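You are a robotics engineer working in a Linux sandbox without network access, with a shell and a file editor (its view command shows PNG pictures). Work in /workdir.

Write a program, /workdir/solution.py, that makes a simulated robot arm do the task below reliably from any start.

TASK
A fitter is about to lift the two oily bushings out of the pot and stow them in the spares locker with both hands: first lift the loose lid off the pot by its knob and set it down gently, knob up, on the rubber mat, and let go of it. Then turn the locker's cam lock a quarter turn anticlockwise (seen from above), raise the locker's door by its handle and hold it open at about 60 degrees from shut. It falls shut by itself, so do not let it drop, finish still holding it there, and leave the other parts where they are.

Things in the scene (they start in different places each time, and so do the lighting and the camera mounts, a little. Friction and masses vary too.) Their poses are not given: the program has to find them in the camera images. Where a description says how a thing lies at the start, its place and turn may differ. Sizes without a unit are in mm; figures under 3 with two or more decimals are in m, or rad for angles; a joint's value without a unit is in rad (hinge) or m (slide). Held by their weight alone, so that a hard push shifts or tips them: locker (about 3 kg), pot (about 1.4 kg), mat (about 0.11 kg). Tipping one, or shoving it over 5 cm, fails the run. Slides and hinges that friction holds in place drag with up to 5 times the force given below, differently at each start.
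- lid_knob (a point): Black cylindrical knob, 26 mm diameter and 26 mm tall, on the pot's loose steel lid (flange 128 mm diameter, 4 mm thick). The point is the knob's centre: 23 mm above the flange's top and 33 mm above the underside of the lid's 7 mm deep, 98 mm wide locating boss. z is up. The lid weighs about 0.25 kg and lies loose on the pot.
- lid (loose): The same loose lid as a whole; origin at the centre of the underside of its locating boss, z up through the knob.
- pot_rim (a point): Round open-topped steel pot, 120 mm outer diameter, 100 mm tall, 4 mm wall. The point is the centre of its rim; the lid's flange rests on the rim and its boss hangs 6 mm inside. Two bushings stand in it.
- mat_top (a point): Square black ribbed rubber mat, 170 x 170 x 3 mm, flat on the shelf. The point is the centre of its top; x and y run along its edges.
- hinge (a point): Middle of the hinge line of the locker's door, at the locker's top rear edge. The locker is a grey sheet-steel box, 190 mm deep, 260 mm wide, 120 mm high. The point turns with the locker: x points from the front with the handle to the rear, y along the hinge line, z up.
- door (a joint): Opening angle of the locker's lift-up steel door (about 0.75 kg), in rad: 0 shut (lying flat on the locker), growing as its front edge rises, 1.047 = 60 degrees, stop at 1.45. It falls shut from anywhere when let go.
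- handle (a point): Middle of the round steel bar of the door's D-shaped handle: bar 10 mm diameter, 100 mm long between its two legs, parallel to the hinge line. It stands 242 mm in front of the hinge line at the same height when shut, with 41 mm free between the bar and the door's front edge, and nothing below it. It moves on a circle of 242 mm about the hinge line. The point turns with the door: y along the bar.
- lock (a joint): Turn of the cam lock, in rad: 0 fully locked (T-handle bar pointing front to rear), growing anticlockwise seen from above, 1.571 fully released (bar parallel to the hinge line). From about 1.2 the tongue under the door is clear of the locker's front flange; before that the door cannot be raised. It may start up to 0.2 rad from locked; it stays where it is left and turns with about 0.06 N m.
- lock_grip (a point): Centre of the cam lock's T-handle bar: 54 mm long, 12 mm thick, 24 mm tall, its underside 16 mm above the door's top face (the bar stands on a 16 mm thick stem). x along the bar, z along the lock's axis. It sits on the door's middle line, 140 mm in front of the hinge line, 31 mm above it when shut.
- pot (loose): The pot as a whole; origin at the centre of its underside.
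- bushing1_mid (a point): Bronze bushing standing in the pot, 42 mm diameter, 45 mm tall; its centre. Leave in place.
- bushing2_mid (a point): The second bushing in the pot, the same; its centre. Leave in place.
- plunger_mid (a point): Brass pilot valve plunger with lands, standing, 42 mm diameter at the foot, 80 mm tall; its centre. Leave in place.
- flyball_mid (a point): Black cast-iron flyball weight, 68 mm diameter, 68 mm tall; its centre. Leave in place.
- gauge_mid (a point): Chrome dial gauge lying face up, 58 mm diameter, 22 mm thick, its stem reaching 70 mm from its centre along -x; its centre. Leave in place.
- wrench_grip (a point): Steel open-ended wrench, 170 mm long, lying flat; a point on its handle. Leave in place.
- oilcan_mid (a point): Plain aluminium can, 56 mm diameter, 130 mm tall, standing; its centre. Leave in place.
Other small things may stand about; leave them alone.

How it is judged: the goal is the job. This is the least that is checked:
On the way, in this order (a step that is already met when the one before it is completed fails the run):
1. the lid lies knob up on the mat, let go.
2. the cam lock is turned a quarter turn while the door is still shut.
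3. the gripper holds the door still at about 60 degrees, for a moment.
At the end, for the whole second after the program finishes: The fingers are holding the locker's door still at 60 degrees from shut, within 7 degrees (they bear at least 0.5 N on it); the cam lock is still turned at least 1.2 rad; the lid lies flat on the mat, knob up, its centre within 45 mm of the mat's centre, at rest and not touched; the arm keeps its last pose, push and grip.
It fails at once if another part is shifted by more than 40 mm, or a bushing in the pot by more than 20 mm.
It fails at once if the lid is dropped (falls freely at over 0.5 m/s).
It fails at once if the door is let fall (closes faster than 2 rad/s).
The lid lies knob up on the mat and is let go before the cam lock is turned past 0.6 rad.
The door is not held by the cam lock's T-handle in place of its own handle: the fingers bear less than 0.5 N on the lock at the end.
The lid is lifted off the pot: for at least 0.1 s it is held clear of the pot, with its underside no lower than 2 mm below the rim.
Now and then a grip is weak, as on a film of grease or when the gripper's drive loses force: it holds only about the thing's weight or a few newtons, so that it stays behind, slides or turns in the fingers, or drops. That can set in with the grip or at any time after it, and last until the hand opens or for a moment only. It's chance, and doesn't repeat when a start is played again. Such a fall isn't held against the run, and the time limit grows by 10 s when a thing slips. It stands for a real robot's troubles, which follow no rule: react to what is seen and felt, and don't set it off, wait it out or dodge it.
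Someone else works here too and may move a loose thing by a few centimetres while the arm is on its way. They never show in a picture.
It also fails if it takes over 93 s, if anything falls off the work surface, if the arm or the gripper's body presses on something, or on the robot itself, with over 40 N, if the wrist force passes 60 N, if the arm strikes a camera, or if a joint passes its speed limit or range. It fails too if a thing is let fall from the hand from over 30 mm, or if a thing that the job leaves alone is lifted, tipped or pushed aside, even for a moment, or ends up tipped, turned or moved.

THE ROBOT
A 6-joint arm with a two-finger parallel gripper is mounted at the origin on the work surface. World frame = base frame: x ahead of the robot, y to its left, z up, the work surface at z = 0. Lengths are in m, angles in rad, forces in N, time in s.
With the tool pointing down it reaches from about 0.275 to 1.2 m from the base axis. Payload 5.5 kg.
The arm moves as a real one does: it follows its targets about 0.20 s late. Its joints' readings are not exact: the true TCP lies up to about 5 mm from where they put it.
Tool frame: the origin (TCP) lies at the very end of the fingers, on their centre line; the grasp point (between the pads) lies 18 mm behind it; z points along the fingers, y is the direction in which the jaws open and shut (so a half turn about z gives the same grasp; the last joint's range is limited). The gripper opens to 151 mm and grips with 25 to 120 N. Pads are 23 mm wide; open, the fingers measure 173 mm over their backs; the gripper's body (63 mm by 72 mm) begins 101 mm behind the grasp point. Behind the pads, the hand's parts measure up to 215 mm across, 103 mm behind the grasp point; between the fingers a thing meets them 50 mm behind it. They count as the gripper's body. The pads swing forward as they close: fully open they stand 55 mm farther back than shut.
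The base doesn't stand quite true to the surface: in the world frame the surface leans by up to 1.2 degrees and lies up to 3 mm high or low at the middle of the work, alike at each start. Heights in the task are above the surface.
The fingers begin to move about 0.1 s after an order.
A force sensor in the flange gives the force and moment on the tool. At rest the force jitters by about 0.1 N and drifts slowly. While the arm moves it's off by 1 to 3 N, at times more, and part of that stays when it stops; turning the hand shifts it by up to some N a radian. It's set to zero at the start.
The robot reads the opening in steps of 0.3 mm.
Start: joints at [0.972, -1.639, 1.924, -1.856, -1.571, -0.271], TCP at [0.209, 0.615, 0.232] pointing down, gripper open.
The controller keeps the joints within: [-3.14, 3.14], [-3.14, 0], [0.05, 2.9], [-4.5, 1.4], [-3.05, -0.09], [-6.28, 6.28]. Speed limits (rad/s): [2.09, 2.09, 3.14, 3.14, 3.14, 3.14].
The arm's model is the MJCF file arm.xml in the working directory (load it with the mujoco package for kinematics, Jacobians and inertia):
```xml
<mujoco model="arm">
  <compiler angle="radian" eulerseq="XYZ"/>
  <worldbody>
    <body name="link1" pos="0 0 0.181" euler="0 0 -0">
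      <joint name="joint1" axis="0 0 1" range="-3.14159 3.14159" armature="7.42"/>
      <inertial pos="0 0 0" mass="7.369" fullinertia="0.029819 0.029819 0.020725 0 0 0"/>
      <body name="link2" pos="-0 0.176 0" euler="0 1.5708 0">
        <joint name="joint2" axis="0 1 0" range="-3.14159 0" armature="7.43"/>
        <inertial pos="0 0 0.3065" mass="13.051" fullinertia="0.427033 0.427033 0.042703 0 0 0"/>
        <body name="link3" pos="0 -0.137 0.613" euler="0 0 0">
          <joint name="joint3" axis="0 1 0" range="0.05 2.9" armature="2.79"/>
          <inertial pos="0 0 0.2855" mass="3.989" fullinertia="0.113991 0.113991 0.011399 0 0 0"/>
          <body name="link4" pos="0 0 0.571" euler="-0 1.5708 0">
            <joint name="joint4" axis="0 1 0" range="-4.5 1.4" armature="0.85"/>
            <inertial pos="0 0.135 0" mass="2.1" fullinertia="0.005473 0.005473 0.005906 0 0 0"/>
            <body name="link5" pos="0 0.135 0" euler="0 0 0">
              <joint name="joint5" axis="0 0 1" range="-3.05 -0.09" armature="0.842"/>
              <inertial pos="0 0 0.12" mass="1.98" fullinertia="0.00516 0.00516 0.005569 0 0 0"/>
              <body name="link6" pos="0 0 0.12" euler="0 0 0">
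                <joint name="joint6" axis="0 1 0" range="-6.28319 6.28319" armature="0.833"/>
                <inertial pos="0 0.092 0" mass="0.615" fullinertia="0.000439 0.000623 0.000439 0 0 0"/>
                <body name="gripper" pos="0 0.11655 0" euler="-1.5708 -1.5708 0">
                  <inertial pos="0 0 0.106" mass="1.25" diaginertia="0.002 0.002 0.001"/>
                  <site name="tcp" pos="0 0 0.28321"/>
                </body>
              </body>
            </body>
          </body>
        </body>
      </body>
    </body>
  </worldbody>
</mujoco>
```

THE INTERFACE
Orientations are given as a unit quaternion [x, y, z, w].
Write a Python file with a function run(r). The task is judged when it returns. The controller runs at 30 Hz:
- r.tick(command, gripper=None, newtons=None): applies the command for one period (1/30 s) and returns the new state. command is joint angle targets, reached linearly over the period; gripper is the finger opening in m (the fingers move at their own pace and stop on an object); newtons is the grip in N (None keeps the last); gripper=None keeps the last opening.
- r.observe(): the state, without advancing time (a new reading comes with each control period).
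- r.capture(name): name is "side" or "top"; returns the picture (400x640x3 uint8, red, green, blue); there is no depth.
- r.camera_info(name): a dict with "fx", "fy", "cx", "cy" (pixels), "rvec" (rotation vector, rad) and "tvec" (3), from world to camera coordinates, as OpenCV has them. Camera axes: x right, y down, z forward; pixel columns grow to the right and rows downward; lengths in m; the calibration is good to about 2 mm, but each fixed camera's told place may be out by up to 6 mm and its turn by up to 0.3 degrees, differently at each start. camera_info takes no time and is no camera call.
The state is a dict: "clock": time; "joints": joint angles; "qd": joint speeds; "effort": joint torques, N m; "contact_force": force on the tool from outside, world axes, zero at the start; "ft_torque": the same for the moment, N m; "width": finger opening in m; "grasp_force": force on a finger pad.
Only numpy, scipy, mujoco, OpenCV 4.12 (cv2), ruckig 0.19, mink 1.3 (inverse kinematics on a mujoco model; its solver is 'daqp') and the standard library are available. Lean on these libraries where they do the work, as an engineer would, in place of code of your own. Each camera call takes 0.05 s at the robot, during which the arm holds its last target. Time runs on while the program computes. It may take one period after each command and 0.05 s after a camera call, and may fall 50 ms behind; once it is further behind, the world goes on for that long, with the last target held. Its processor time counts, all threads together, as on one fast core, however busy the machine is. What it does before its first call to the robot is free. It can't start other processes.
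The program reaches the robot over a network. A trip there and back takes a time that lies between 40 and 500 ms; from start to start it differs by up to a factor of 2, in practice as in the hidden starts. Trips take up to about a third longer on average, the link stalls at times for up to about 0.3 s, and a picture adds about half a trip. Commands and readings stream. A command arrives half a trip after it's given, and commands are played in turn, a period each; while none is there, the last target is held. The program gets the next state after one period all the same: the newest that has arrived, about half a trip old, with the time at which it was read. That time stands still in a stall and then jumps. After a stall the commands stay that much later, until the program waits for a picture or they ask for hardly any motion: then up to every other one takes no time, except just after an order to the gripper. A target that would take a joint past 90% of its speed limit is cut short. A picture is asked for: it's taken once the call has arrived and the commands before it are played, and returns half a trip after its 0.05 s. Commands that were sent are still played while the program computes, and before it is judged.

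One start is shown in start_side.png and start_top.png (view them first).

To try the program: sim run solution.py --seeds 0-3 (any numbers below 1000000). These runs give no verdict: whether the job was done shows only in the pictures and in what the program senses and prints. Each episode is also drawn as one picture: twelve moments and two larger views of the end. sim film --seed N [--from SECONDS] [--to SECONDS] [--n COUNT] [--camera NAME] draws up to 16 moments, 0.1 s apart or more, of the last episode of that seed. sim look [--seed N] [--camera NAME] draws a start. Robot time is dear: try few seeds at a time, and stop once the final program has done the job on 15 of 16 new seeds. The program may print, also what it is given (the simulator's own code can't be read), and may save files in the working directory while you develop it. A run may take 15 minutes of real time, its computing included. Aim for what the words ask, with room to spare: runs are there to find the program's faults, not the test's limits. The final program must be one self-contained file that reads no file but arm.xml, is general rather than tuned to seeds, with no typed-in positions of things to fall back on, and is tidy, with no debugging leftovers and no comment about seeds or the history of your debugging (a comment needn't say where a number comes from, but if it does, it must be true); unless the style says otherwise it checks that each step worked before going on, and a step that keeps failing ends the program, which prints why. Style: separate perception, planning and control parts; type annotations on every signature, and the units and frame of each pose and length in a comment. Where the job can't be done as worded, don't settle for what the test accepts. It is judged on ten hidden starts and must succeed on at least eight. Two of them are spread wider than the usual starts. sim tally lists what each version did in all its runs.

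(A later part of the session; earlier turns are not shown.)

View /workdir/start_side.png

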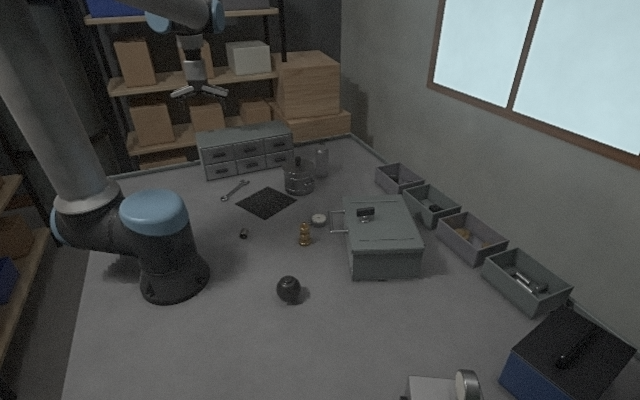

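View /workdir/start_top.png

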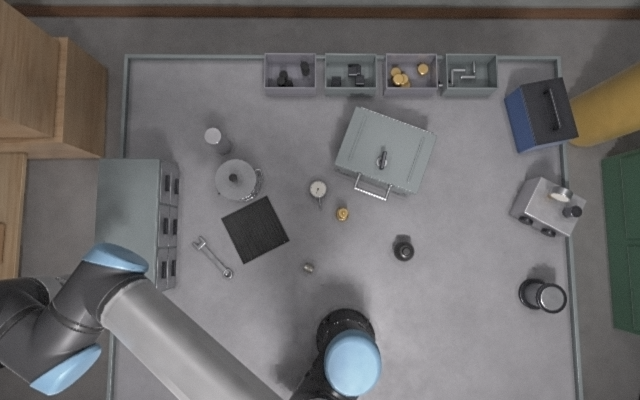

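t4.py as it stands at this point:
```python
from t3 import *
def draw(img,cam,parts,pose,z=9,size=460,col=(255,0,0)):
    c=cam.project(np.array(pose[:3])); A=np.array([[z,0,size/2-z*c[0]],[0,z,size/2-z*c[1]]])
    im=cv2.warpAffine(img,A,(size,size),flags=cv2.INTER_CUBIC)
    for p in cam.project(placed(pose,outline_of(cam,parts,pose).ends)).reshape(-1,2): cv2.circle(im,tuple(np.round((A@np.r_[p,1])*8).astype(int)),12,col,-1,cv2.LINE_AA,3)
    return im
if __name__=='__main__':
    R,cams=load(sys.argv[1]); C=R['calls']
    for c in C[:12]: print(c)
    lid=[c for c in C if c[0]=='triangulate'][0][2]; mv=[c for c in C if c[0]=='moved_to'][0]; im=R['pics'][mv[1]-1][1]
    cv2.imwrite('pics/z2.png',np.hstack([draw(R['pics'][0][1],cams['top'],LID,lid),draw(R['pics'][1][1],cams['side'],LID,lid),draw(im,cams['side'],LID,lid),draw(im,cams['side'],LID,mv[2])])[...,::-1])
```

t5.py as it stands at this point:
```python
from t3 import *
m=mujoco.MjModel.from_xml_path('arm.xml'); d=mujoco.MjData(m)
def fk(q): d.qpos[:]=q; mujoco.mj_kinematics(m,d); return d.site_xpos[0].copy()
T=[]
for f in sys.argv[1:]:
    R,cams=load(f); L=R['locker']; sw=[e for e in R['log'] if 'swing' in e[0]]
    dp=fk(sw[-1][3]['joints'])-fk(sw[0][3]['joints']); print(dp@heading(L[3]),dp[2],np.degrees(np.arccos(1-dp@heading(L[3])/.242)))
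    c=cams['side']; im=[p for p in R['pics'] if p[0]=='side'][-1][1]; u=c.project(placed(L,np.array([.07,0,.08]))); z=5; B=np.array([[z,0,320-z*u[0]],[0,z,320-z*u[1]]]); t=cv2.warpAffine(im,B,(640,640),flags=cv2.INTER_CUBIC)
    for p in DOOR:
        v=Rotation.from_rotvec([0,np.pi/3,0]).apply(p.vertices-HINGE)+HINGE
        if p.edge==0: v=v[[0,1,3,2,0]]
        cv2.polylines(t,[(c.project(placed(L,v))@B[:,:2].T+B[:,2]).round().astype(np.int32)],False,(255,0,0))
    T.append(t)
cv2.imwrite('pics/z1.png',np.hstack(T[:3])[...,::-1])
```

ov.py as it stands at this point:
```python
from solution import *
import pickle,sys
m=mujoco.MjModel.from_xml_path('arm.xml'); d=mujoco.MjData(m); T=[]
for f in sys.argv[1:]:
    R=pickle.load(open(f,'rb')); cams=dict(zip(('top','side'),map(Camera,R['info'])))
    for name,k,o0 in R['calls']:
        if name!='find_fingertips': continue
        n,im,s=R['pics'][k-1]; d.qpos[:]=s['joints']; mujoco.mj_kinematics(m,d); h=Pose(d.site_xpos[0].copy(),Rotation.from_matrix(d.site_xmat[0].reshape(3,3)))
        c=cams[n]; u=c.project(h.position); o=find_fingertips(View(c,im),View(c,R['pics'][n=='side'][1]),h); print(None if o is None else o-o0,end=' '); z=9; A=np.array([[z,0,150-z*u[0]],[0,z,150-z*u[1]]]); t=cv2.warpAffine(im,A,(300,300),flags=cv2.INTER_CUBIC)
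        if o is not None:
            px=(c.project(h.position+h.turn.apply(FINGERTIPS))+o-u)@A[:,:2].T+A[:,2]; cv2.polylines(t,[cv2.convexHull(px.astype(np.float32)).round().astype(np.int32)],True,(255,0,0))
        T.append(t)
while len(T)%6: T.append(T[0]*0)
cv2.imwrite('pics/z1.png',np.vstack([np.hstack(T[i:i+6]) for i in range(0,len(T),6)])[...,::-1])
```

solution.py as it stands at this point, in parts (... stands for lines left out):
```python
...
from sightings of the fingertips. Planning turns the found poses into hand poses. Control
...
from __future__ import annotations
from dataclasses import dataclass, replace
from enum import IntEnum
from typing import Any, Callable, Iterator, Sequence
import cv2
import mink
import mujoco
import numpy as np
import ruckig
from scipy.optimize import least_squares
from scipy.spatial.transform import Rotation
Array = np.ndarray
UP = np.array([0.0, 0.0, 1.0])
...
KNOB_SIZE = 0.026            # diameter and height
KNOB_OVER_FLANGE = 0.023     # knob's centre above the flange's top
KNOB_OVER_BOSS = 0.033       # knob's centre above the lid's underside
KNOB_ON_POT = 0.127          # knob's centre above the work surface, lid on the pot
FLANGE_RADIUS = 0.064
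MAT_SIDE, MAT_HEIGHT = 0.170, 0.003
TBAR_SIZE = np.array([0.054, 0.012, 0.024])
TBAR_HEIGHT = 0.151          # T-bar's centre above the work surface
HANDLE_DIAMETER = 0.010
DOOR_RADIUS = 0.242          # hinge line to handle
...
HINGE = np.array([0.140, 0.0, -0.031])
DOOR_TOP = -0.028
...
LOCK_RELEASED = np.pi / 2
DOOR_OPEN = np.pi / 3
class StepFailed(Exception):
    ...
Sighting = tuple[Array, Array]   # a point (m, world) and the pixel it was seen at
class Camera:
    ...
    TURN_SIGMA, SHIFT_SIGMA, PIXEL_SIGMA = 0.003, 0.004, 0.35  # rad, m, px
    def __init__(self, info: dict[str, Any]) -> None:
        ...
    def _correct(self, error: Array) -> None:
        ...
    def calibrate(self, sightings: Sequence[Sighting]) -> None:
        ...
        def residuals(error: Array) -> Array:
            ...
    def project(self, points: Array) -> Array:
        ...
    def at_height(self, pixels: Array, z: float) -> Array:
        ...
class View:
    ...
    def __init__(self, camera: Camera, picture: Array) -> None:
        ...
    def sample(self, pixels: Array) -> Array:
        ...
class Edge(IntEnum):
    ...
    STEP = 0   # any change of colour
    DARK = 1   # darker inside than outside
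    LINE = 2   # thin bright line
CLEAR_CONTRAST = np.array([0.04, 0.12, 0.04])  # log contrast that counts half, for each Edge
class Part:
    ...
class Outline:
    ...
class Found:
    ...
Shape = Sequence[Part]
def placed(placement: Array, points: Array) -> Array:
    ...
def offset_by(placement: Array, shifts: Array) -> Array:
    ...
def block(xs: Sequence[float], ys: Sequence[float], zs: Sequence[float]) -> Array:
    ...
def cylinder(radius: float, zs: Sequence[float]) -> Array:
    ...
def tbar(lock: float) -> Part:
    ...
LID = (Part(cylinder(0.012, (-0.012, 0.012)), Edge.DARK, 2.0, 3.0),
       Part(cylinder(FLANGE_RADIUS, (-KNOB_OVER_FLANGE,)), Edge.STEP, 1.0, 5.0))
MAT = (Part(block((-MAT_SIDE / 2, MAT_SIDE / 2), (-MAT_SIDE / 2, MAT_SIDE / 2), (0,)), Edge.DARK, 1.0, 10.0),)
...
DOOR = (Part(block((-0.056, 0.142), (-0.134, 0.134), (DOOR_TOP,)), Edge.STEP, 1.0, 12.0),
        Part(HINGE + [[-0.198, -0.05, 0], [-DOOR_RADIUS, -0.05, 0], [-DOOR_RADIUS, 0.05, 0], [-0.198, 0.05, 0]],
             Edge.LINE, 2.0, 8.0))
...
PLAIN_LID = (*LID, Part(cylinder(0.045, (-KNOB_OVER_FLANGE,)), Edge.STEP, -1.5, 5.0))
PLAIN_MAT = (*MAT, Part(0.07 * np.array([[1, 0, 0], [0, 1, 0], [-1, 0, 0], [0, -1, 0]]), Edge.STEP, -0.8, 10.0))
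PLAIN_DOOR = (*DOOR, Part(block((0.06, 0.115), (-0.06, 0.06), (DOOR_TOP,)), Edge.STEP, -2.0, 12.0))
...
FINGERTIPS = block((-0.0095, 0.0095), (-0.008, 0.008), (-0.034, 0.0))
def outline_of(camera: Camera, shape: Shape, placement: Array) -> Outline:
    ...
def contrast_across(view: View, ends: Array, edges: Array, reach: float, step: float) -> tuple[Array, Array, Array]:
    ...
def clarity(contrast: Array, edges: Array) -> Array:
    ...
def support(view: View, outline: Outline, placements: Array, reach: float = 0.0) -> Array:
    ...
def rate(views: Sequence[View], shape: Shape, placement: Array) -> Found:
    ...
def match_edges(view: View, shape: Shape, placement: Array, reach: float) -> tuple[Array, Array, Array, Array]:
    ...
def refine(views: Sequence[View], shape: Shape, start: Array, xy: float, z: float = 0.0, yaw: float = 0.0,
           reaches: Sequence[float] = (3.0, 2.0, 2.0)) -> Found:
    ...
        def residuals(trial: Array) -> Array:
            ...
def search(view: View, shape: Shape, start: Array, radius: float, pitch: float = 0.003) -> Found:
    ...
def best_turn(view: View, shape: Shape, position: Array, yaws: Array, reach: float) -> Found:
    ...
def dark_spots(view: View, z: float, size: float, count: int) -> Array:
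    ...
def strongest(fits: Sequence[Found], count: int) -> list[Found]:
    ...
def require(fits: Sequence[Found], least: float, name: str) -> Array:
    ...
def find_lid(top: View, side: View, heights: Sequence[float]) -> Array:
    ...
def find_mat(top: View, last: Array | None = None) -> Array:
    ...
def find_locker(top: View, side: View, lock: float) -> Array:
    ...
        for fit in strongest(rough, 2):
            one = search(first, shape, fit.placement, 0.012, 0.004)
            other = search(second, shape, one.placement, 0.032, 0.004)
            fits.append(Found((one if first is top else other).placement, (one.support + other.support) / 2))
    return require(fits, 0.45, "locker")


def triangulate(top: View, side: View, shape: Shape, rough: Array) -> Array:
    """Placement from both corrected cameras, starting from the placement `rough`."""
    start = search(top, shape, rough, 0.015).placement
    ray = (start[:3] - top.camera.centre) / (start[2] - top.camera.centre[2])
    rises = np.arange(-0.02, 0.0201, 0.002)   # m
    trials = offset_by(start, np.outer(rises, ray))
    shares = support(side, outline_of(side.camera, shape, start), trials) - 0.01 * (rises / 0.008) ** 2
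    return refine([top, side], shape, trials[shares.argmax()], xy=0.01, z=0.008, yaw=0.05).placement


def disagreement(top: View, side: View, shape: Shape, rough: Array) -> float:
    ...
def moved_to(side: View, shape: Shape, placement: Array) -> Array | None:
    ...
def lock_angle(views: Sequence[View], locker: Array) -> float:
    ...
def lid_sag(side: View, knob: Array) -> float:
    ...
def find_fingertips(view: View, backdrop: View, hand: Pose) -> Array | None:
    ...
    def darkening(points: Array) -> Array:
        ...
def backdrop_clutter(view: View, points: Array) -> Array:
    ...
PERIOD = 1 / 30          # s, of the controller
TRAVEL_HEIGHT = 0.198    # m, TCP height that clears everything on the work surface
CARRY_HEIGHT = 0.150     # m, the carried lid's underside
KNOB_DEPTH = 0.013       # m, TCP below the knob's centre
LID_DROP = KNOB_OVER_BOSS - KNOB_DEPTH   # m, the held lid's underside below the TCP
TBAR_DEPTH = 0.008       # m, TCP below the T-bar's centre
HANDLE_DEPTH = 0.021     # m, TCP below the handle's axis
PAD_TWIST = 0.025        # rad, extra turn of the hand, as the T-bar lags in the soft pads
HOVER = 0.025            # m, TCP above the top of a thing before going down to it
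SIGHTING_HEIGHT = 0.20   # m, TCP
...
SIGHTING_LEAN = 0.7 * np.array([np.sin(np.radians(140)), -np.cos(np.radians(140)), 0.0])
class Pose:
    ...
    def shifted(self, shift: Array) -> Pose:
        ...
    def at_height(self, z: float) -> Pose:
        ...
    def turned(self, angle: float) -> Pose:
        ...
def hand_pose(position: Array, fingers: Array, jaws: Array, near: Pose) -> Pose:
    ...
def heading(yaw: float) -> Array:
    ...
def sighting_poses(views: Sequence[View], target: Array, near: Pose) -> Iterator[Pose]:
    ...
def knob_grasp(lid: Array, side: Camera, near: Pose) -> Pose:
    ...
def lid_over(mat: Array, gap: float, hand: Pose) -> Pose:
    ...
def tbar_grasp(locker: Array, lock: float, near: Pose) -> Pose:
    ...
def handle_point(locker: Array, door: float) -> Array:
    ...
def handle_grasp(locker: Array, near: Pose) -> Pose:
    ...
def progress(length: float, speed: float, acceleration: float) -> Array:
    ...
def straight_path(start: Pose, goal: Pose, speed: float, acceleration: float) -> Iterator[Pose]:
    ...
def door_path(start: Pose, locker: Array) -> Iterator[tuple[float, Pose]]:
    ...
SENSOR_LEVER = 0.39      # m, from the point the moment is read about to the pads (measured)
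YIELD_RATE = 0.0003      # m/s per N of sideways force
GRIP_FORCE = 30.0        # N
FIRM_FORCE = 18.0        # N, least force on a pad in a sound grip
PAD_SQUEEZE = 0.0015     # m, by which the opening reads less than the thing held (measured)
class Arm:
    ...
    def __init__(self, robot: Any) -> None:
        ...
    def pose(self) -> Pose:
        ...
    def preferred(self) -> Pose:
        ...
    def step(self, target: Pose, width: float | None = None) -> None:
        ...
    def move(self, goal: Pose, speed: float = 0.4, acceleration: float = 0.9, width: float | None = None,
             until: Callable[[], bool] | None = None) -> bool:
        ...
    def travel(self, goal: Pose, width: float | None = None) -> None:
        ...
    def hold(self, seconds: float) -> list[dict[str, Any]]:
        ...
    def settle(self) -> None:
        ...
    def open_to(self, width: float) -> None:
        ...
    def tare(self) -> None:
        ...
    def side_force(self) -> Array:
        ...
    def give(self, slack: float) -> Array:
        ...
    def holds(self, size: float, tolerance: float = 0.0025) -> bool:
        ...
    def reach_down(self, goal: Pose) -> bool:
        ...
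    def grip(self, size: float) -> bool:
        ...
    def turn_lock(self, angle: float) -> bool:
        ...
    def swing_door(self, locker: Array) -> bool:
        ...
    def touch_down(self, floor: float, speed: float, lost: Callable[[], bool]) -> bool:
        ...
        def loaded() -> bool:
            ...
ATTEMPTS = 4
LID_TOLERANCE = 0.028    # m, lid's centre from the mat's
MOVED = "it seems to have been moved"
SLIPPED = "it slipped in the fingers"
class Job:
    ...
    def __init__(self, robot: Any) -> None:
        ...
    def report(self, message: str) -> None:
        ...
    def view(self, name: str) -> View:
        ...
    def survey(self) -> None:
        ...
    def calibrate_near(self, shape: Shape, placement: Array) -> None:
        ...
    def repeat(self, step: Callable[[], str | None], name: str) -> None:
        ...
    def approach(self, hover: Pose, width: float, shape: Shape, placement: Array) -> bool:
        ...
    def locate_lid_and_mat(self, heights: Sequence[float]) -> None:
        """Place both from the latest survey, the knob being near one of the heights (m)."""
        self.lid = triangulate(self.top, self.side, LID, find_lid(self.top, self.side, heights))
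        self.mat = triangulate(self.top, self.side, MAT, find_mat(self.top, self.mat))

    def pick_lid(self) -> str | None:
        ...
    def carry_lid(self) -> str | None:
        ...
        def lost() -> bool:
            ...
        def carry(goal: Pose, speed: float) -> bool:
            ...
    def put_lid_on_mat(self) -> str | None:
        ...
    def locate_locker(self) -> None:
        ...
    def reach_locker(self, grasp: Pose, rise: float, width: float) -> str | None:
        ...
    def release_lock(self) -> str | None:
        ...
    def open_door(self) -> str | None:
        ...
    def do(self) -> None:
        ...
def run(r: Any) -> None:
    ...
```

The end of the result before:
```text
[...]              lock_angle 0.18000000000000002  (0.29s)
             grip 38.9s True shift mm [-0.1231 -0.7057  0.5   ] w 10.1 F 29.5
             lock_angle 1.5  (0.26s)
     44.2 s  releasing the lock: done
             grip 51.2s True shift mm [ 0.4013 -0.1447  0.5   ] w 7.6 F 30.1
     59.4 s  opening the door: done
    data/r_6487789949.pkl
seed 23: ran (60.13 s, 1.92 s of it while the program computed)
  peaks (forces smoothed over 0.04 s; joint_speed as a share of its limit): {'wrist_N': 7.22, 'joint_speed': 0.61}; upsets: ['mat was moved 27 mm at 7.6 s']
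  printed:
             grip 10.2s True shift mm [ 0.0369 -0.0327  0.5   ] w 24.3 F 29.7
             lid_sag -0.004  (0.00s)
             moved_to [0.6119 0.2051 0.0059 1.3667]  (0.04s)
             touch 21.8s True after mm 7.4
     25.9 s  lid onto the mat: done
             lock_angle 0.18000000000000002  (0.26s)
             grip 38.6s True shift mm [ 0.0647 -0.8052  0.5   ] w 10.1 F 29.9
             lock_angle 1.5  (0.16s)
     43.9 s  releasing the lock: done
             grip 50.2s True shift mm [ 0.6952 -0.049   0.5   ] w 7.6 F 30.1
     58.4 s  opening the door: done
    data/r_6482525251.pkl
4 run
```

```bash
cd /workdir; python - <<'E'
from t4 import *
import glob
T=[]
for f in glob.glob('old/r_*')+glob.glob('data/r_*'):
    R=pickle.load(open(f,'rb'))
    if 'cams' not in R or not any('swing' in e[0] for e in R['log']): continue
    R,cams=load(f); C=R['calls']; mv=[c for c in C if c[0]=='moved_to'][0]; p=[c[2] for c in C if c[0]=='triangulate'][0]
    cams['side'].calibrate([(R['cams'][1][0][0],R['cams'][1][1][0])])
    im=R['pics'][mv[1]-1][1]; v=View(cams['side'],im); h=refine([v],LID,p,xy=.002,yaw=.01,reaches=(2.,)); b=search(v,LID,p,.06,.004)
    print(f,'%.2f %.2f'%(h.support,b.support),(b.placement-p)[:2]*1e3,moved_to(v,LID,p) is not None)
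E
python t5.py data/r_*; python chk.py data/r_* | cut -c1-250; python -m pyflakes solution.py 2>&1 | head; awk 'length>120' solution.py; sed -n '/^def dark_spots/,/^class Arm/p' solution.py
```

```text
old/r_6068423090.pkl 0.77 0.79 [-1.4895 -2.0211] False
old/r_6116638064.pkl 0.65 0.65 [-0.3175 -0.5277] False
old/r_5810444183.pkl 0.79 0.79 [-1.0666  0.2889] False
old/r_5476246293.pkl 0.58 0.58 [-0.9115  2.2653] False
old/r_6253113209.pkl 0.80 0.80 [-1.9329 -1.1798] False
old/r_5709215015.pkl 0.63 0.66 [-5.3622 -7.2384] False
old/r_5715538742.pkl 0.79 0.78 [0.4205 0.9567] False
old/r_5478526273.pkl 0.79 0.80 [-2.8267 -0.9139] False
old/r_5803673884.pkl 0.77 0.79 [-0.8532  0.206 ] False
old/r_5477223653.pkl 0.50 0.57 [ 1.7627 12.8306] True
old/r_5807824959.pkl 0.76 0.74 [-2.5108 -0.7415] False
old/r_5710648552.pkl 0.83 0.83 [0.5386 1.9276] False
old/r_5713761384.pkl 0.84 0.84 [-1.8205 -1.2793] False
data/r_6487789949.pkl 0.82 0.83 [-1.3306 -1.3978] False
data/r_6485553300.pkl 0.66 0.70 [1.3926 2.5482] False
data/r_6482525251.pkl 0.79 0.79 [ 0.295  -0.2921] False
data/r_6488559282.pkl 0.87 0.87 [-1.6876 -1.0381] False
0.11981886428659601 0.21937044629343483 59.67656498392869
0.12000663932613682 0.21820769017285652 59.728055246339885
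0.1197663471868581 0.21929436556708326 59.66215929662441
0.119886473580781 0.2193139312110018 59.695107412638315
6482525251.pkl door 56.0 (0.79) body px [-0.02 -0.18] Tz [-0.1  -0.16 -0.15 -0.18 -0.18 -0.2  -0.21 -0.22 -0.25 -0.28 -0.31] Fx [-1.4 -0.3 -4.2 -5.3 -5.1 -2.9 -1.7 -1.8 -1.6 -1.8 -1.8 -1.2 -1.8 -0.9 -0.7 -0.7] w end 10.1
6485553300.pkl door 52.5 (0.68) body px [-0.06 -0.8 ] Tz [-0.16 -0.16 -0.17 -0.2  -0.22 -0.23 -0.25 -0.27 -0.26 -0.28 -0.35] Fx [-1.3 -0.5 -4.3 -3.5 -3.3 -3.7 -2.7 -2.8 -2.2 -1.9 -2.3 -1.7 -2.9 -0.7 -0.6 -0.5] w end 10.1
6487789949.pkl door 56.0 (0.75) body px [-0.42 -0.2 ] Tz [-0.21 -0.2  -0.2  -0.22 -0.24 -0.25 -0.22 -0.23 -0.24 -0.26 -0.28] Fx [-1.1 -0.1 -4.3 -6.  -4.3 -3.3 -2.  -2.1 -1.6 -1.3 -1.8 -2.  -2.1 -1.3 -1.  -1. ] w end 10.1
6488559282.pkl door 54.5 (0.76) body px [-0.19  0.13] Tz [-0.1  -0.11 -0.12 -0.13 -0.12 -0.15 -0.15 -0.16 -0.19 -0.18 -0.37] Fx [-1.6 -0.3 -3.8 -5.2 -4.4 -4.4 -2.9 -1.8 -2.3 -1.6 -1.6 -1.6 -2.2 -0.9 -0.7 -0.7] w end 10.1
def dark_spots(view: View, z: float, size: float, count: int) -> Array:
    """The darkest spots of about `size` (px), as points (m, world) at height z within the arm's reach."""
    grey = view.image.mean(2)
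    depth = cv2.GaussianBlur(grey, (0, 0), 2 * size) - cv2.GaussianBlur(grey, (0, 0), size)
    rows, columns = np.nonzero((depth == cv2.dilate(depth, np.ones((9, 9), np.uint8))) & (depth > 0.02))
    points = view.camera.at_height(np.c_[columns, rows], z)
    distance = np.hypot(points[:, 0], points[:, 1])
    usable = (distance > 0.2) & (distance < 1.0) & (points[:, 0] > 0)
    return points[usable][np.argsort(-depth[rows, columns][usable])[:count]]


def strongest(fits: Sequence[Found], count: int) -> list[Found]:
    """The best supported fits, best first."""
    return sorted(fits, key=lambda fit: -fit.support)[:count]


def require(fits: Sequence[Found], least: float, name: str) -> Array:
    """Placement of the best fit, which must have at least the given support."""
    best = strongest(fits, 1)
    if not best or best[0].support < least:
        raise StepFailed(f"the {name} is not to be seen")
    return best[0].placement


def find_lid(top: View, side: View, heights: Sequence[float]) -> Array:
    """Placement of the lid, its knob being near one of the heights (m)."""
    fits = []
    for z in heights:
        spots = [np.r_[spot, 0] for spot in dark_spots(top, z, 2.4, 150)]
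        rough = [Found(p, float(support(top, outline_of(top.camera, PLAIN_LID, p), p, 1.0))) for p in spots]
        fits += [rate([top], PLAIN_LID, search(top, LID, fit.placement, 0.004, 0.002).placement)
                 for fit in strongest(rough, 4)]
    both = [Found(fit.placement, 0.7 * fit.support + 0.3 * search(side, LID, fit.placement, 0.024).support)
            for fit in strongest(fits, 3)]
    return require(both, 0.45, "lid")


def find_mat(top: View, last: Array | None = None) -> Array:
    """Placement of the mat; one that may be partly covered is looked for around its `last` placement."""
    if last is None:
        spots = dark_spots(top, MAT_HEIGHT, 12.0, 8)
    else:
        steps = np.arange(-0.075, 0.08, 0.015)
        spots = last[:3] + block(steps, steps, (0,))
    rough = [best_turn(top, MAT, spot, np.arange(0, np.pi / 2, 0.1), 5.0) for spot in spots]
    fits = [refine([top], MAT, fit.placement, xy=0.03, yaw=0.3, reaches=(8.0, 6.0, 4.0, 2.0))
            for fit in strongest(rough, 4)]
    if last is None:
        fits = [rate([top], PLAIN_MAT, fit.placement) for fit in fits]
    return require(fits, 0.45, "mat")


def find_locker(top: View, side: View, lock: float) -> Array:
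    """Placement of the shut locker, its lock near `lock` (rad) and its handle on the arm's side."""
    shape = (*DOOR, tbar(lock))
    fits = []
    for first, second, count in ((top, side, 60), (side, top, 20)):
        rough = [best_turn(first, PLAIN_DOOR, spot, np.arctan2(spot[1], spot[0]) + np.arange(-1.6, 1.6, 0.08), 3.0)
                 for spot in dark_spots(first, TBAR_HEIGHT, 5.0, count)]
        for fit in strongest(rough, 2):
            one = search(first, shape, fit.placement, 0.012, 0.004)
            other = search(second, shape, one.placement, 0.032, 0.004)
            fits.append(Found((one if first is top else other).placement, (one.support + other.support) / 2))
    return require(fits, 0.45, "locker")


def triangulate(top: View, side: View, shape: Shape, rough: Array) -> Array:
    """Placement from both corrected cameras, starting from the placement `rough`."""
    start = search(top, shape, rough, 0.015).placement
    ray = (start[:3] - top.camera.centre) / (start[2] - top.camera.centre[2])
    rises = np.arange(-0.02, 0.0201, 0.002)   # m
    trials = offset_by(start, np.outer(rises, ray))
    shares = support(side, outline_of(side.camera, shape, start), trials) - 0.01 * (rises / 0.008) ** 2
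    return refine([top, side], shape, trials[shares.argmax()], xy=0.01, z=0.008, yaw=0.05).placement


def disagreement(top: View, side: View, shape: Shape, rough: Array) -> float:
    """By how much (m) the two cameras' lines of sight to a thing miss each other."""
    from_top = search(top, shape, rough, 0.03, 0.004).placement
    from_side = search(side, shape, from_top, 0.044, 0.004).placement
    across = np.cross(from_top[:3] - top.camera.centre, from_side[:3] - side.camera.centre)
    return float(abs((from_top - from_side)[:3] @ across) / np.linalg.norm(across))


def moved_to(side: View, shape: Shape, placement: Array) -> Array | None:
    """Rough new placement of a thing that clearly no longer lies at `placement`, else None."""
    here = refine([side], shape, placement, xy=0.002, yaw=0.01, reaches=(2.0,))
    best = search(side, shape, placement, 0.06, 0.004)
    far = np.linalg.norm((best.placement - placement)[:2]) > 0.01
    return best.placement if far and best.support > here.support + 0.06 else None


def lock_angle(views: Sequence[View], locker: Array) -> float:
    """Turn of the cam lock (rad) on a locker at the given placement."""
    angles = np.arange(-0.1, 1.8, 0.04)
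    shares = [refine(views, [tbar(angle)], locker, xy=0.001, z=0.001, reaches=(2.0,)).support for angle in angles]
    return float(angles[np.argmax(shares)])


def lid_sag(side: View, knob: Array) -> float:
    """How far (m) the held lid hangs below the place `knob` (m, world) where it was gripped."""
    sags = np.arange(-0.004, 0.026, 0.001)
    trials = offset_by(np.r_[knob, 0], -np.outer(sags, UP))
    return float(sags[support(side, outline_of(side.camera, LID[1:], trials[0]), trials).argmax()])


def find_fingertips(view: View, backdrop: View, hand: Pose) -> Array | None:
    """Pixel of the TCP, from the shut fingertips in front of a known backdrop; None if they don't show."""
    camera = view.camera
    whole = outline_of(camera, [Part(hand.turn.apply(FINGERTIPS), Edge.DARK, 1.0, 3.0)], np.r_[hand.position, 0])
    free = hand.turn.inv().apply(whole.ends.mean(1))[:, 2] > -0.024   # farther back the linkage joins on
    ends, edges, weights = whole.ends[free], whole.edges[free], whole.weights[free] / whole.weights[free].sum()
    shifts = np.mgrid[-7:7.1:0.25, -7:7.1:0.25].reshape(2, -1).T
    contrast = contrast_across(view, camera.project(hand.position + ends) + shifts[:, None, None], edges, 0.0, 1.0)[0]

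    def darkening(points: Array) -> Array:
        """How much darker than the backdrop the points (m, tool frame) are, for each shift."""
        pixels = camera.project(hand.position + hand.turn.apply(points)) + shifts[:, None]
        return (backdrop.sample(pixels) - view.sample(pixels)).mean((1, 2))

    # The hand ends at the tips: they hide the backdrop, and just ahead of them nothing does.
    ending = darkening(block((0,), (0,), (-0.004, -0.010))) - darkening(block((0,), (0,), (0.014, 0.020, 0.026)))
    merit = np.sqrt(contrast[..., 0]) @ weights - 0.001 * (shifts ** 2).sum(1)
    best = np.where(ending > 0.6 * ending.max(), merit, -np.inf).argmax()
    if ending[best] < 0.08 or clarity(contrast[best, :, 0], edges) @ weights < 0.4:
        return None
    return camera.project(hand.position) + shifts[best]


def backdrop_clutter(view: View, points: Array) -> Array:
    """How unfit the picture behind each point (m, world) is as a backdrop for dark fingers."""
    patch = np.mgrid[-10:11:2, -10:11:2].reshape(2, -1).T
    grey = view.sample(view.camera.project(points)[:, None] + patch).mean(-1)
    return np.ptp(grey, axis=1) + np.maximum(np.median(view.image[::4, ::4]) + 0.1 - grey.min(1), 0)


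# ======================================================================================
# Planning
# ======================================================================================

PERIOD = 1 / 30          # s, of the controller
TRAVEL_HEIGHT = 0.198    # m, TCP height that clears everything on the work surface
CARRY_HEIGHT = 0.150     # m, the carried lid's underside
KNOB_DEPTH = 0.013       # m, TCP below the knob's centre
LID_DROP = KNOB_OVER_BOSS - KNOB_DEPTH   # m, the held lid's underside below the TCP
TBAR_DEPTH = 0.008       # m, TCP below the T-bar's centre
HANDLE_DEPTH = 0.021     # m, TCP below the handle's axis
PAD_TWIST = 0.025        # rad, extra turn of the hand, as the T-bar lags in the soft pads
HOVER = 0.025            # m, TCP above the top of a thing before going down to it
SIGHTING_HEIGHT = 0.20   # m, TCP
# Leaning the fingers this way (rotation vector, rad, world) takes the wrist out of both cameras' way.
SIGHTING_LEAN = 0.7 * np.array([np.sin(np.radians(140)), -np.cos(np.radians(140)), 0.0])


@dataclass(frozen=True)
class Pose:
    """Pose of the tool frame."""
    position: Array   # m, world
    turn: Rotation    # tool to world

    def shifted(self, shift: Array) -> Pose:
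        """The pose moved by `shift` (m, world)."""
        return replace(self, position=self.position + shift)

    def at_height(self, z: float) -> Pose:
        """The pose moved to height z (m, world)."""
        return self.shifted((z - self.position[2]) * UP)

    def turned(self, angle: float) -> Pose:
        """The pose turned anticlockwise by `angle` (rad) about the vertical through the TCP."""
        return replace(self, turn=Rotation.from_rotvec(angle * UP) * self.turn)


def hand_pose(position: Array, fingers: Array, jaws: Array, near: Pose) -> Pose:
    """TCP at `position` (m), z along `fingers`, y along +-`jaws`, whichever is closer to `near`; world."""
    y = jaws - (jaws @ fingers) * fingers
    y /= np.linalg.norm(y)
    if y @ near.turn.apply([0, 1, 0]) < 0:
        y = -y
    return Pose(position, Rotation.from_matrix(np.c_[np.cross(y, fingers), y, fingers]))


def heading(yaw: float) -> Array:
    """Level unit vector (world) at `yaw` (rad)."""
    return np.array([np.cos(yaw), np.sin(yaw), 0.0])


def sighting_poses(views: Sequence[View], target: Array, near: Pose) -> Iterator[Pose]:
    """Hand poses close to `target` (m, world) with a plain backdrop in both views, best first."""
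    steps = np.arange(-0.24, 0.25, 0.02)
    points = np.array([[target[0] + x, target[1] + y, SIGHTING_HEIGHT] for x in steps for y in steps])
    distance = np.hypot(points[:, 0], points[:, 1])
    points = points[(distance > 0.38) & (distance < 0.78)]
    cost = sum(backdrop_clutter(view, points) for view in views) + np.linalg.norm(points - target, axis=1)
    fingers = Rotation.from_rotvec(SIGHTING_LEAN).apply(-UP)
    for _ in range(3):
        point = points[cost.argmin()]
        yield hand_pose(point, fingers, np.cross(fingers, point - views[0].camera.centre), near)
        cost[np.linalg.norm(points - point, axis=1) < 0.06] = np.inf


def knob_grasp(lid: Array, side: Camera, near: Pose) -> Pose:
    """Grasp from above that leaves the knob in the side camera's sight, between the fingers."""
    return hand_pose(lid[:3] - KNOB_DEPTH * UP, -UP, np.cross(UP, lid[:3] - side.centre), near)


def lid_over(mat: Array, gap: float, hand: Pose) -> Pose:
    """Where `hand` holds the lid's underside `gap` (m) above the middle of the mat."""
    return replace(hand, position=mat[:3] + (gap + LID_DROP) * UP)


def tbar_grasp(locker: Array, lock: float, near: Pose) -> Pose:
    """Grasp from above across the T-bar, with the lock at `lock` (rad)."""
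    return hand_pose(locker[:3] - TBAR_DEPTH * UP, -UP, heading(locker[3] + lock + np.pi / 2), near)


def handle_point(locker: Array, door: float) -> Array:
    """Middle of the handle's bar (m, world) with the door open by `door` (rad)."""
    return placed(locker, HINGE + DOOR_RADIUS * np.array([-np.cos(door), 0.0, np.sin(door)]))


def handle_grasp(locker: Array, near: Pose) -> Pose:
    """Grasp from above across the handle; the round bar turns between the pads as the door rises."""
    return hand_pose(handle_point(locker, 0.0) - HANDLE_DEPTH * UP, -UP, heading(locker[3]), near)


def progress(length: float, speed: float, acceleration: float) -> Array:
    """Share of a path of `length` (m) covered after each control period, from rest to rest."""
    if length < 1e-6:
        return np.ones(1)
    move, trajectory = ruckig.InputParameter(1), ruckig.Trajectory(1)
    move.current_position, move.target_position = [0.0], [length]
    move.max_velocity, move.max_acceleration, move.max_jerk = [speed], [acceleration], [6 * acceleration]
    ruckig.Ruckig(1).calculate(move, trajectory)
    times = np.minimum(np.arange(PERIOD, trajectory.duration + PERIOD, PERIOD), trajectory.duration)
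    return np.array([trajectory.at_time(t)[0][0] for t in times]) / length


def straight_path(start: Pose, goal: Pose, speed: float, acceleration: float) -> Iterator[Pose]:
    """One pose per control period along a straight line; a turn of 1 rad counts as 0.3 m."""
    shift, turn = goal.position - start.position, (goal.turn * start.turn.inv()).as_rotvec()
    for share in progress(max(np.linalg.norm(shift), 0.3 * np.linalg.norm(turn)), speed, acceleration):
        yield Pose(start.position + share * shift, Rotation.from_rotvec(share * turn) * start.turn)


def door_path(start: Pose, locker: Array) -> Iterator[tuple[float, Pose]]:
    """Door angle (rad) and hand pose for each control period, from the grasp on the shut door's handle.

    The hand keeps pointing down, so the bar rolls down the front pad; the hand rises by that much more.
    """
    for share in progress(DOOR_OPEN * DOOR_RADIUS, 0.045, 0.05):
        door = share * DOOR_OPEN
        rolled = door * HANDLE_DIAMETER / 2 * UP
        yield door, start.shifted(handle_point(locker, door) - handle_point(locker, 0.0) + rolled)


# ======================================================================================
# Control
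# ======================================================================================

SENSOR_LEVER = 0.39      # m, from the point the moment is read about to the pads (measured)
YIELD_RATE = 0.0003      # m/s per N of sideways force
GRIP_FORCE = 30.0        # N
FIRM_FORCE = 18.0        # N, least force on a pad in a sound grip
PAD_SQUEEZE = 0.0015     # m, by which the opening reads less than the thing held (measured)


class Arm:
```

```bash
cd /workdir; python t5.py data/r_6485553300.pkl data/r_6488559282.pkl data/r_6482525251.pkl; sed -i 's/PAD_TWIST = 0.025/PAD_TWIST = 0.035/' solution.py
```

View /workdir/pics/z1.png

```text
0.12000663932613682 0.21820769017285652 59.728055246339885
0.119886473580781 0.2193139312110018 59.695107412638315
0.11981886428659601 0.21937044629343483 59.67656498392869
```

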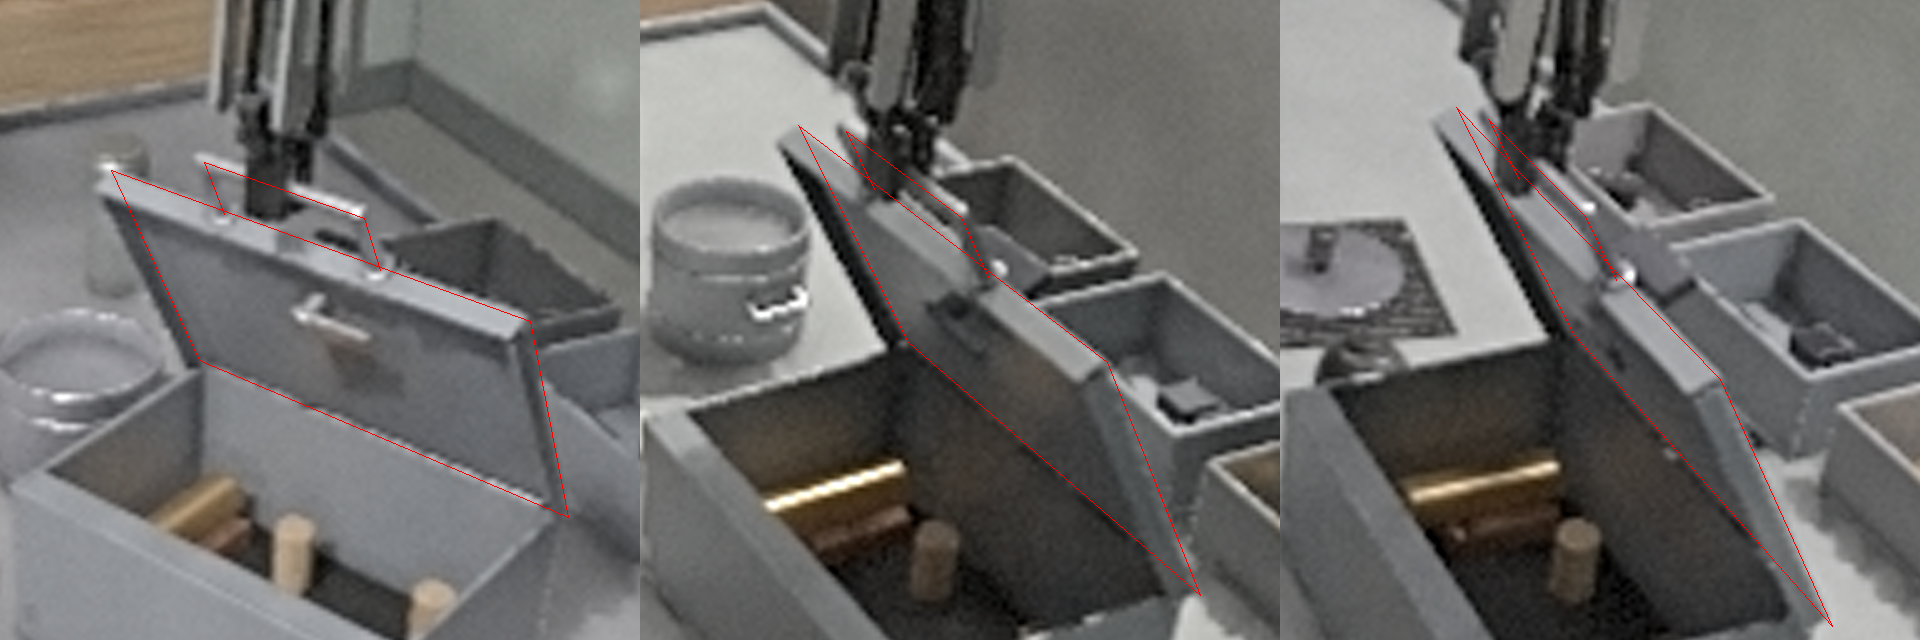

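```bash
cd /workdir; md5sum solution.py; sim run solution.py --seeds 100-107
```

```text
08e7a00477ac4b0e5a2f8d20c9494297  solution.py
seed 100: stopped at 93.01 s: out of time (93.01 s, 3.35 s of it while the program computed)
  peaks (forces smoothed over 0.04 s; joint_speed as a share of its limit): {'wrist_N': 12.55, 'joint_speed': 0.73}
  printed:
     26.2 s  lid onto the mat: done
     40.4 s  releasing the lock: it seems to have been moved
     55.4 s  releasing the lock: the T-bar stayed behind, at 1.30 rad
     62.0 s  releasing the lock: it seems to have been moved
     74.8 s  releasing the lock: done
     81.8 s  opening the door: it seems to have been moved
seed 101: ran (60.06 s, 1.84 s of it while the program computed)
  peaks (forces smoothed over 0.04 s; joint_speed as a share of its limit): {'wrist_N': 7.0, 'joint_speed': 0.75}
  printed:
     25.8 s  lid onto the mat: done
     44.0 s  releasing the lock: done
     58.6 s  opening the door: done
seed 102: ran (72.15 s, 2.46 s of it while the program computed)
  peaks (forces smoothed over 0.04 s; joint_speed as a share of its limit): {'wrist_N': 13.3, 'joint_speed': 0.68}; upsets: ['mat was moved 26 mm at 2.2 s']
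  printed:
     15.1 s  lid onto the mat: it slipped in the fingers
     37.4 s  lid onto the mat: done
     55.6 s  releasing the lock: done
     70.7 s  opening the door: done
seed 103: ran (61.56 s, 1.81 s of it while the program computed)
  peaks (forces smoothed over 0.04 s; joint_speed as a share of its limit): {'wrist_N': 10.91, 'joint_speed': 0.66}; upsets: ['mat was moved 18 mm at 1.8 s']
  printed:
     26.8 s  lid onto the mat: done
     45.5 s  releasing the lock: done
     60.1 s  opening the door: done
seed 104: ran (59.85 s, 2.05 s of it while the program computed)
  peaks (forces smoothed over 0.04 s; joint_speed as a share of its limit): {'wrist_N': 7.17, 'joint_speed': 0.62}
  printed:
     25.6 s  lid onto the mat: done
     44.0 s  releasing the lock: done
     58.4 s  opening the door: done
seed 105: ran (64.35 s, 1.85 s of it while the program computed)
  peaks (forces smoothed over 0.04 s; joint_speed as a share of its limit): {'wrist_N': 9.11, 'joint_speed': 0.66}; upsets: ['mat was moved 29 mm at 13.6 s']
  printed:
     29.5 s  lid onto the mat: done
     48.0 s  releasing the lock: done
     62.9 s  opening the door: done
seed 106: ran (59.44 s, 1.72 s of it while the program computed)
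  peaks (forces smoothed over 0.04 s; joint_speed as a share of its limit): {'wrist_N': 9.16, 'joint_speed': 0.66}
  printed:
     25.2 s  lid onto the mat: done
     43.6 s  releasing the lock: done
     58.0 s  opening the door: done
seed 107: ran (58.94 s, 1.67 s of it while the program computed)
  peaks (forces smoothed over 0.04 s; joint_speed as a share of its limit): {'wrist_N': 7.55, 'joint_speed': 0.6}
  printed:
     25.6 s  lid onto the mat: done
     43.0 s  releasing the lock: done
     57.5 s  opening the door: done
seed 100 drawn, picture: /workdir/pics/film_51_100.png
seed 101 drawn, picture: /workdir/pics/film_51_101.png
seed 102 drawn, picture: /workdir/pics/film_51_102.png
seed 103 drawn, picture: /workdir/pics/film_51_103.png
seed 104 drawn, picture: /workdir/pics/film_51_104.png
seed 105 drawn, picture: /workdir/pics/film_51_105.png
seed 106 drawn, picture: /workdir/pics/film_51_106.png
seed 107 drawn, picture: /workdir/pics/film_51_107.png
8 run
```

```bash
cd /workdir; mv data/r_* old; (cat solution.py devtail.py; cat <<'E'
_rl=Job.release_lock
def rl(s): raise StepFailed(str(s.approach(tbar_grasp(s.locker,s.lock,s.arm.preferred()).shifted(.045*UP),.044,DOOR,s.locker)))
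Job.release_lock=rl
E
) > dev.py; sim run dev.py --seeds 100; python ov.py data/r_*; python - <<'E'
from t4 import *
import glob
R,cams=load(glob.glob('data/r_*')[0]); C=R['calls']; L=R['locker']; mv=[c for c in C if c[0]=='moved_to'][-1]; P=R['pics']
k=[i for i in range(4,len(P)-1) if P[i][0]=='top'][0]; M=(*DOOR,tbar(.1))
o=[draw(P[k][1],cams['top'],M,L,4,620),draw(P[k+1][1],cams['side'],M,L,4,620),draw(P[mv[1]-1][1],cams['side'],M,mv[2] if mv[2] is not None else L,4,620)]
cv2.imwrite('pics/z2.png',np.hstack(o)[...,::-1])
E
```

View /workdir/pics/z1.png

View /workdir/pics/z2.png

```text
seed 100: ran (37.58 s, 1.68 s of it while the program computed)
  peaks (forces smoothed over 0.04 s; joint_speed as a share of its limit): {'wrist_N': 12.49, 'joint_speed': 0.73}
  printed:
             find_fingertips [323.8108 212.7755] [2.25 1.  ] (0.02s)
             find_fingertips [302.7995 188.5477] [-0.75  2.  ] (0.03s)
             disagreement 0.002067801516918897  (0.05s)
             triangulate [ 0.6516  0.2497  0.1339 -0.0009]  (0.04s)
             triangulate [0.4416 0.2234 0.0039 1.133 ]  (0.03s)
             moved_to None  (0.05s)
             grip 11.3s True shift mm [ 0.0175 -0.0424  0.5   ] w 24.3 F 29.7
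             lid_sag -0.001  (0.00s)
             moved_to None  (0.03s)
             touch 22.3s True after mm 7.0
             triangulate [0.4393 0.2241 0.0378 0.0007]  (0.02s)
             triangulate [0.4416 0.2233 0.0042 1.1327]  (0.02s)
     26.2 s  lid onto the mat: done
             find_fingertips [460.6036 157.3146] [-0.5  -0.75] (0.01s)
             find_fingertips [424.387 262.048] [0.  0.5] (0.03s)
             disagreement 0.0028386350840531372  (0.05s)
             triangulate [ 0.5162 -0.2763  0.1594 -0.1477]  (0.03s)
             lock_angle 0.13999999999999999  (0.17s)
             moved_to None  (0.06s)
    Stopped: True
    data/r_6847415275.pkl
seed 100 drawn, picture: /workdir/pics/film_52_100.png
1 run
[ 0.03543441 -0.00550836] [0.02407021 0.02129642] [-0.18238246  0.07351855] [-0.07547276 -0.03674225]
```

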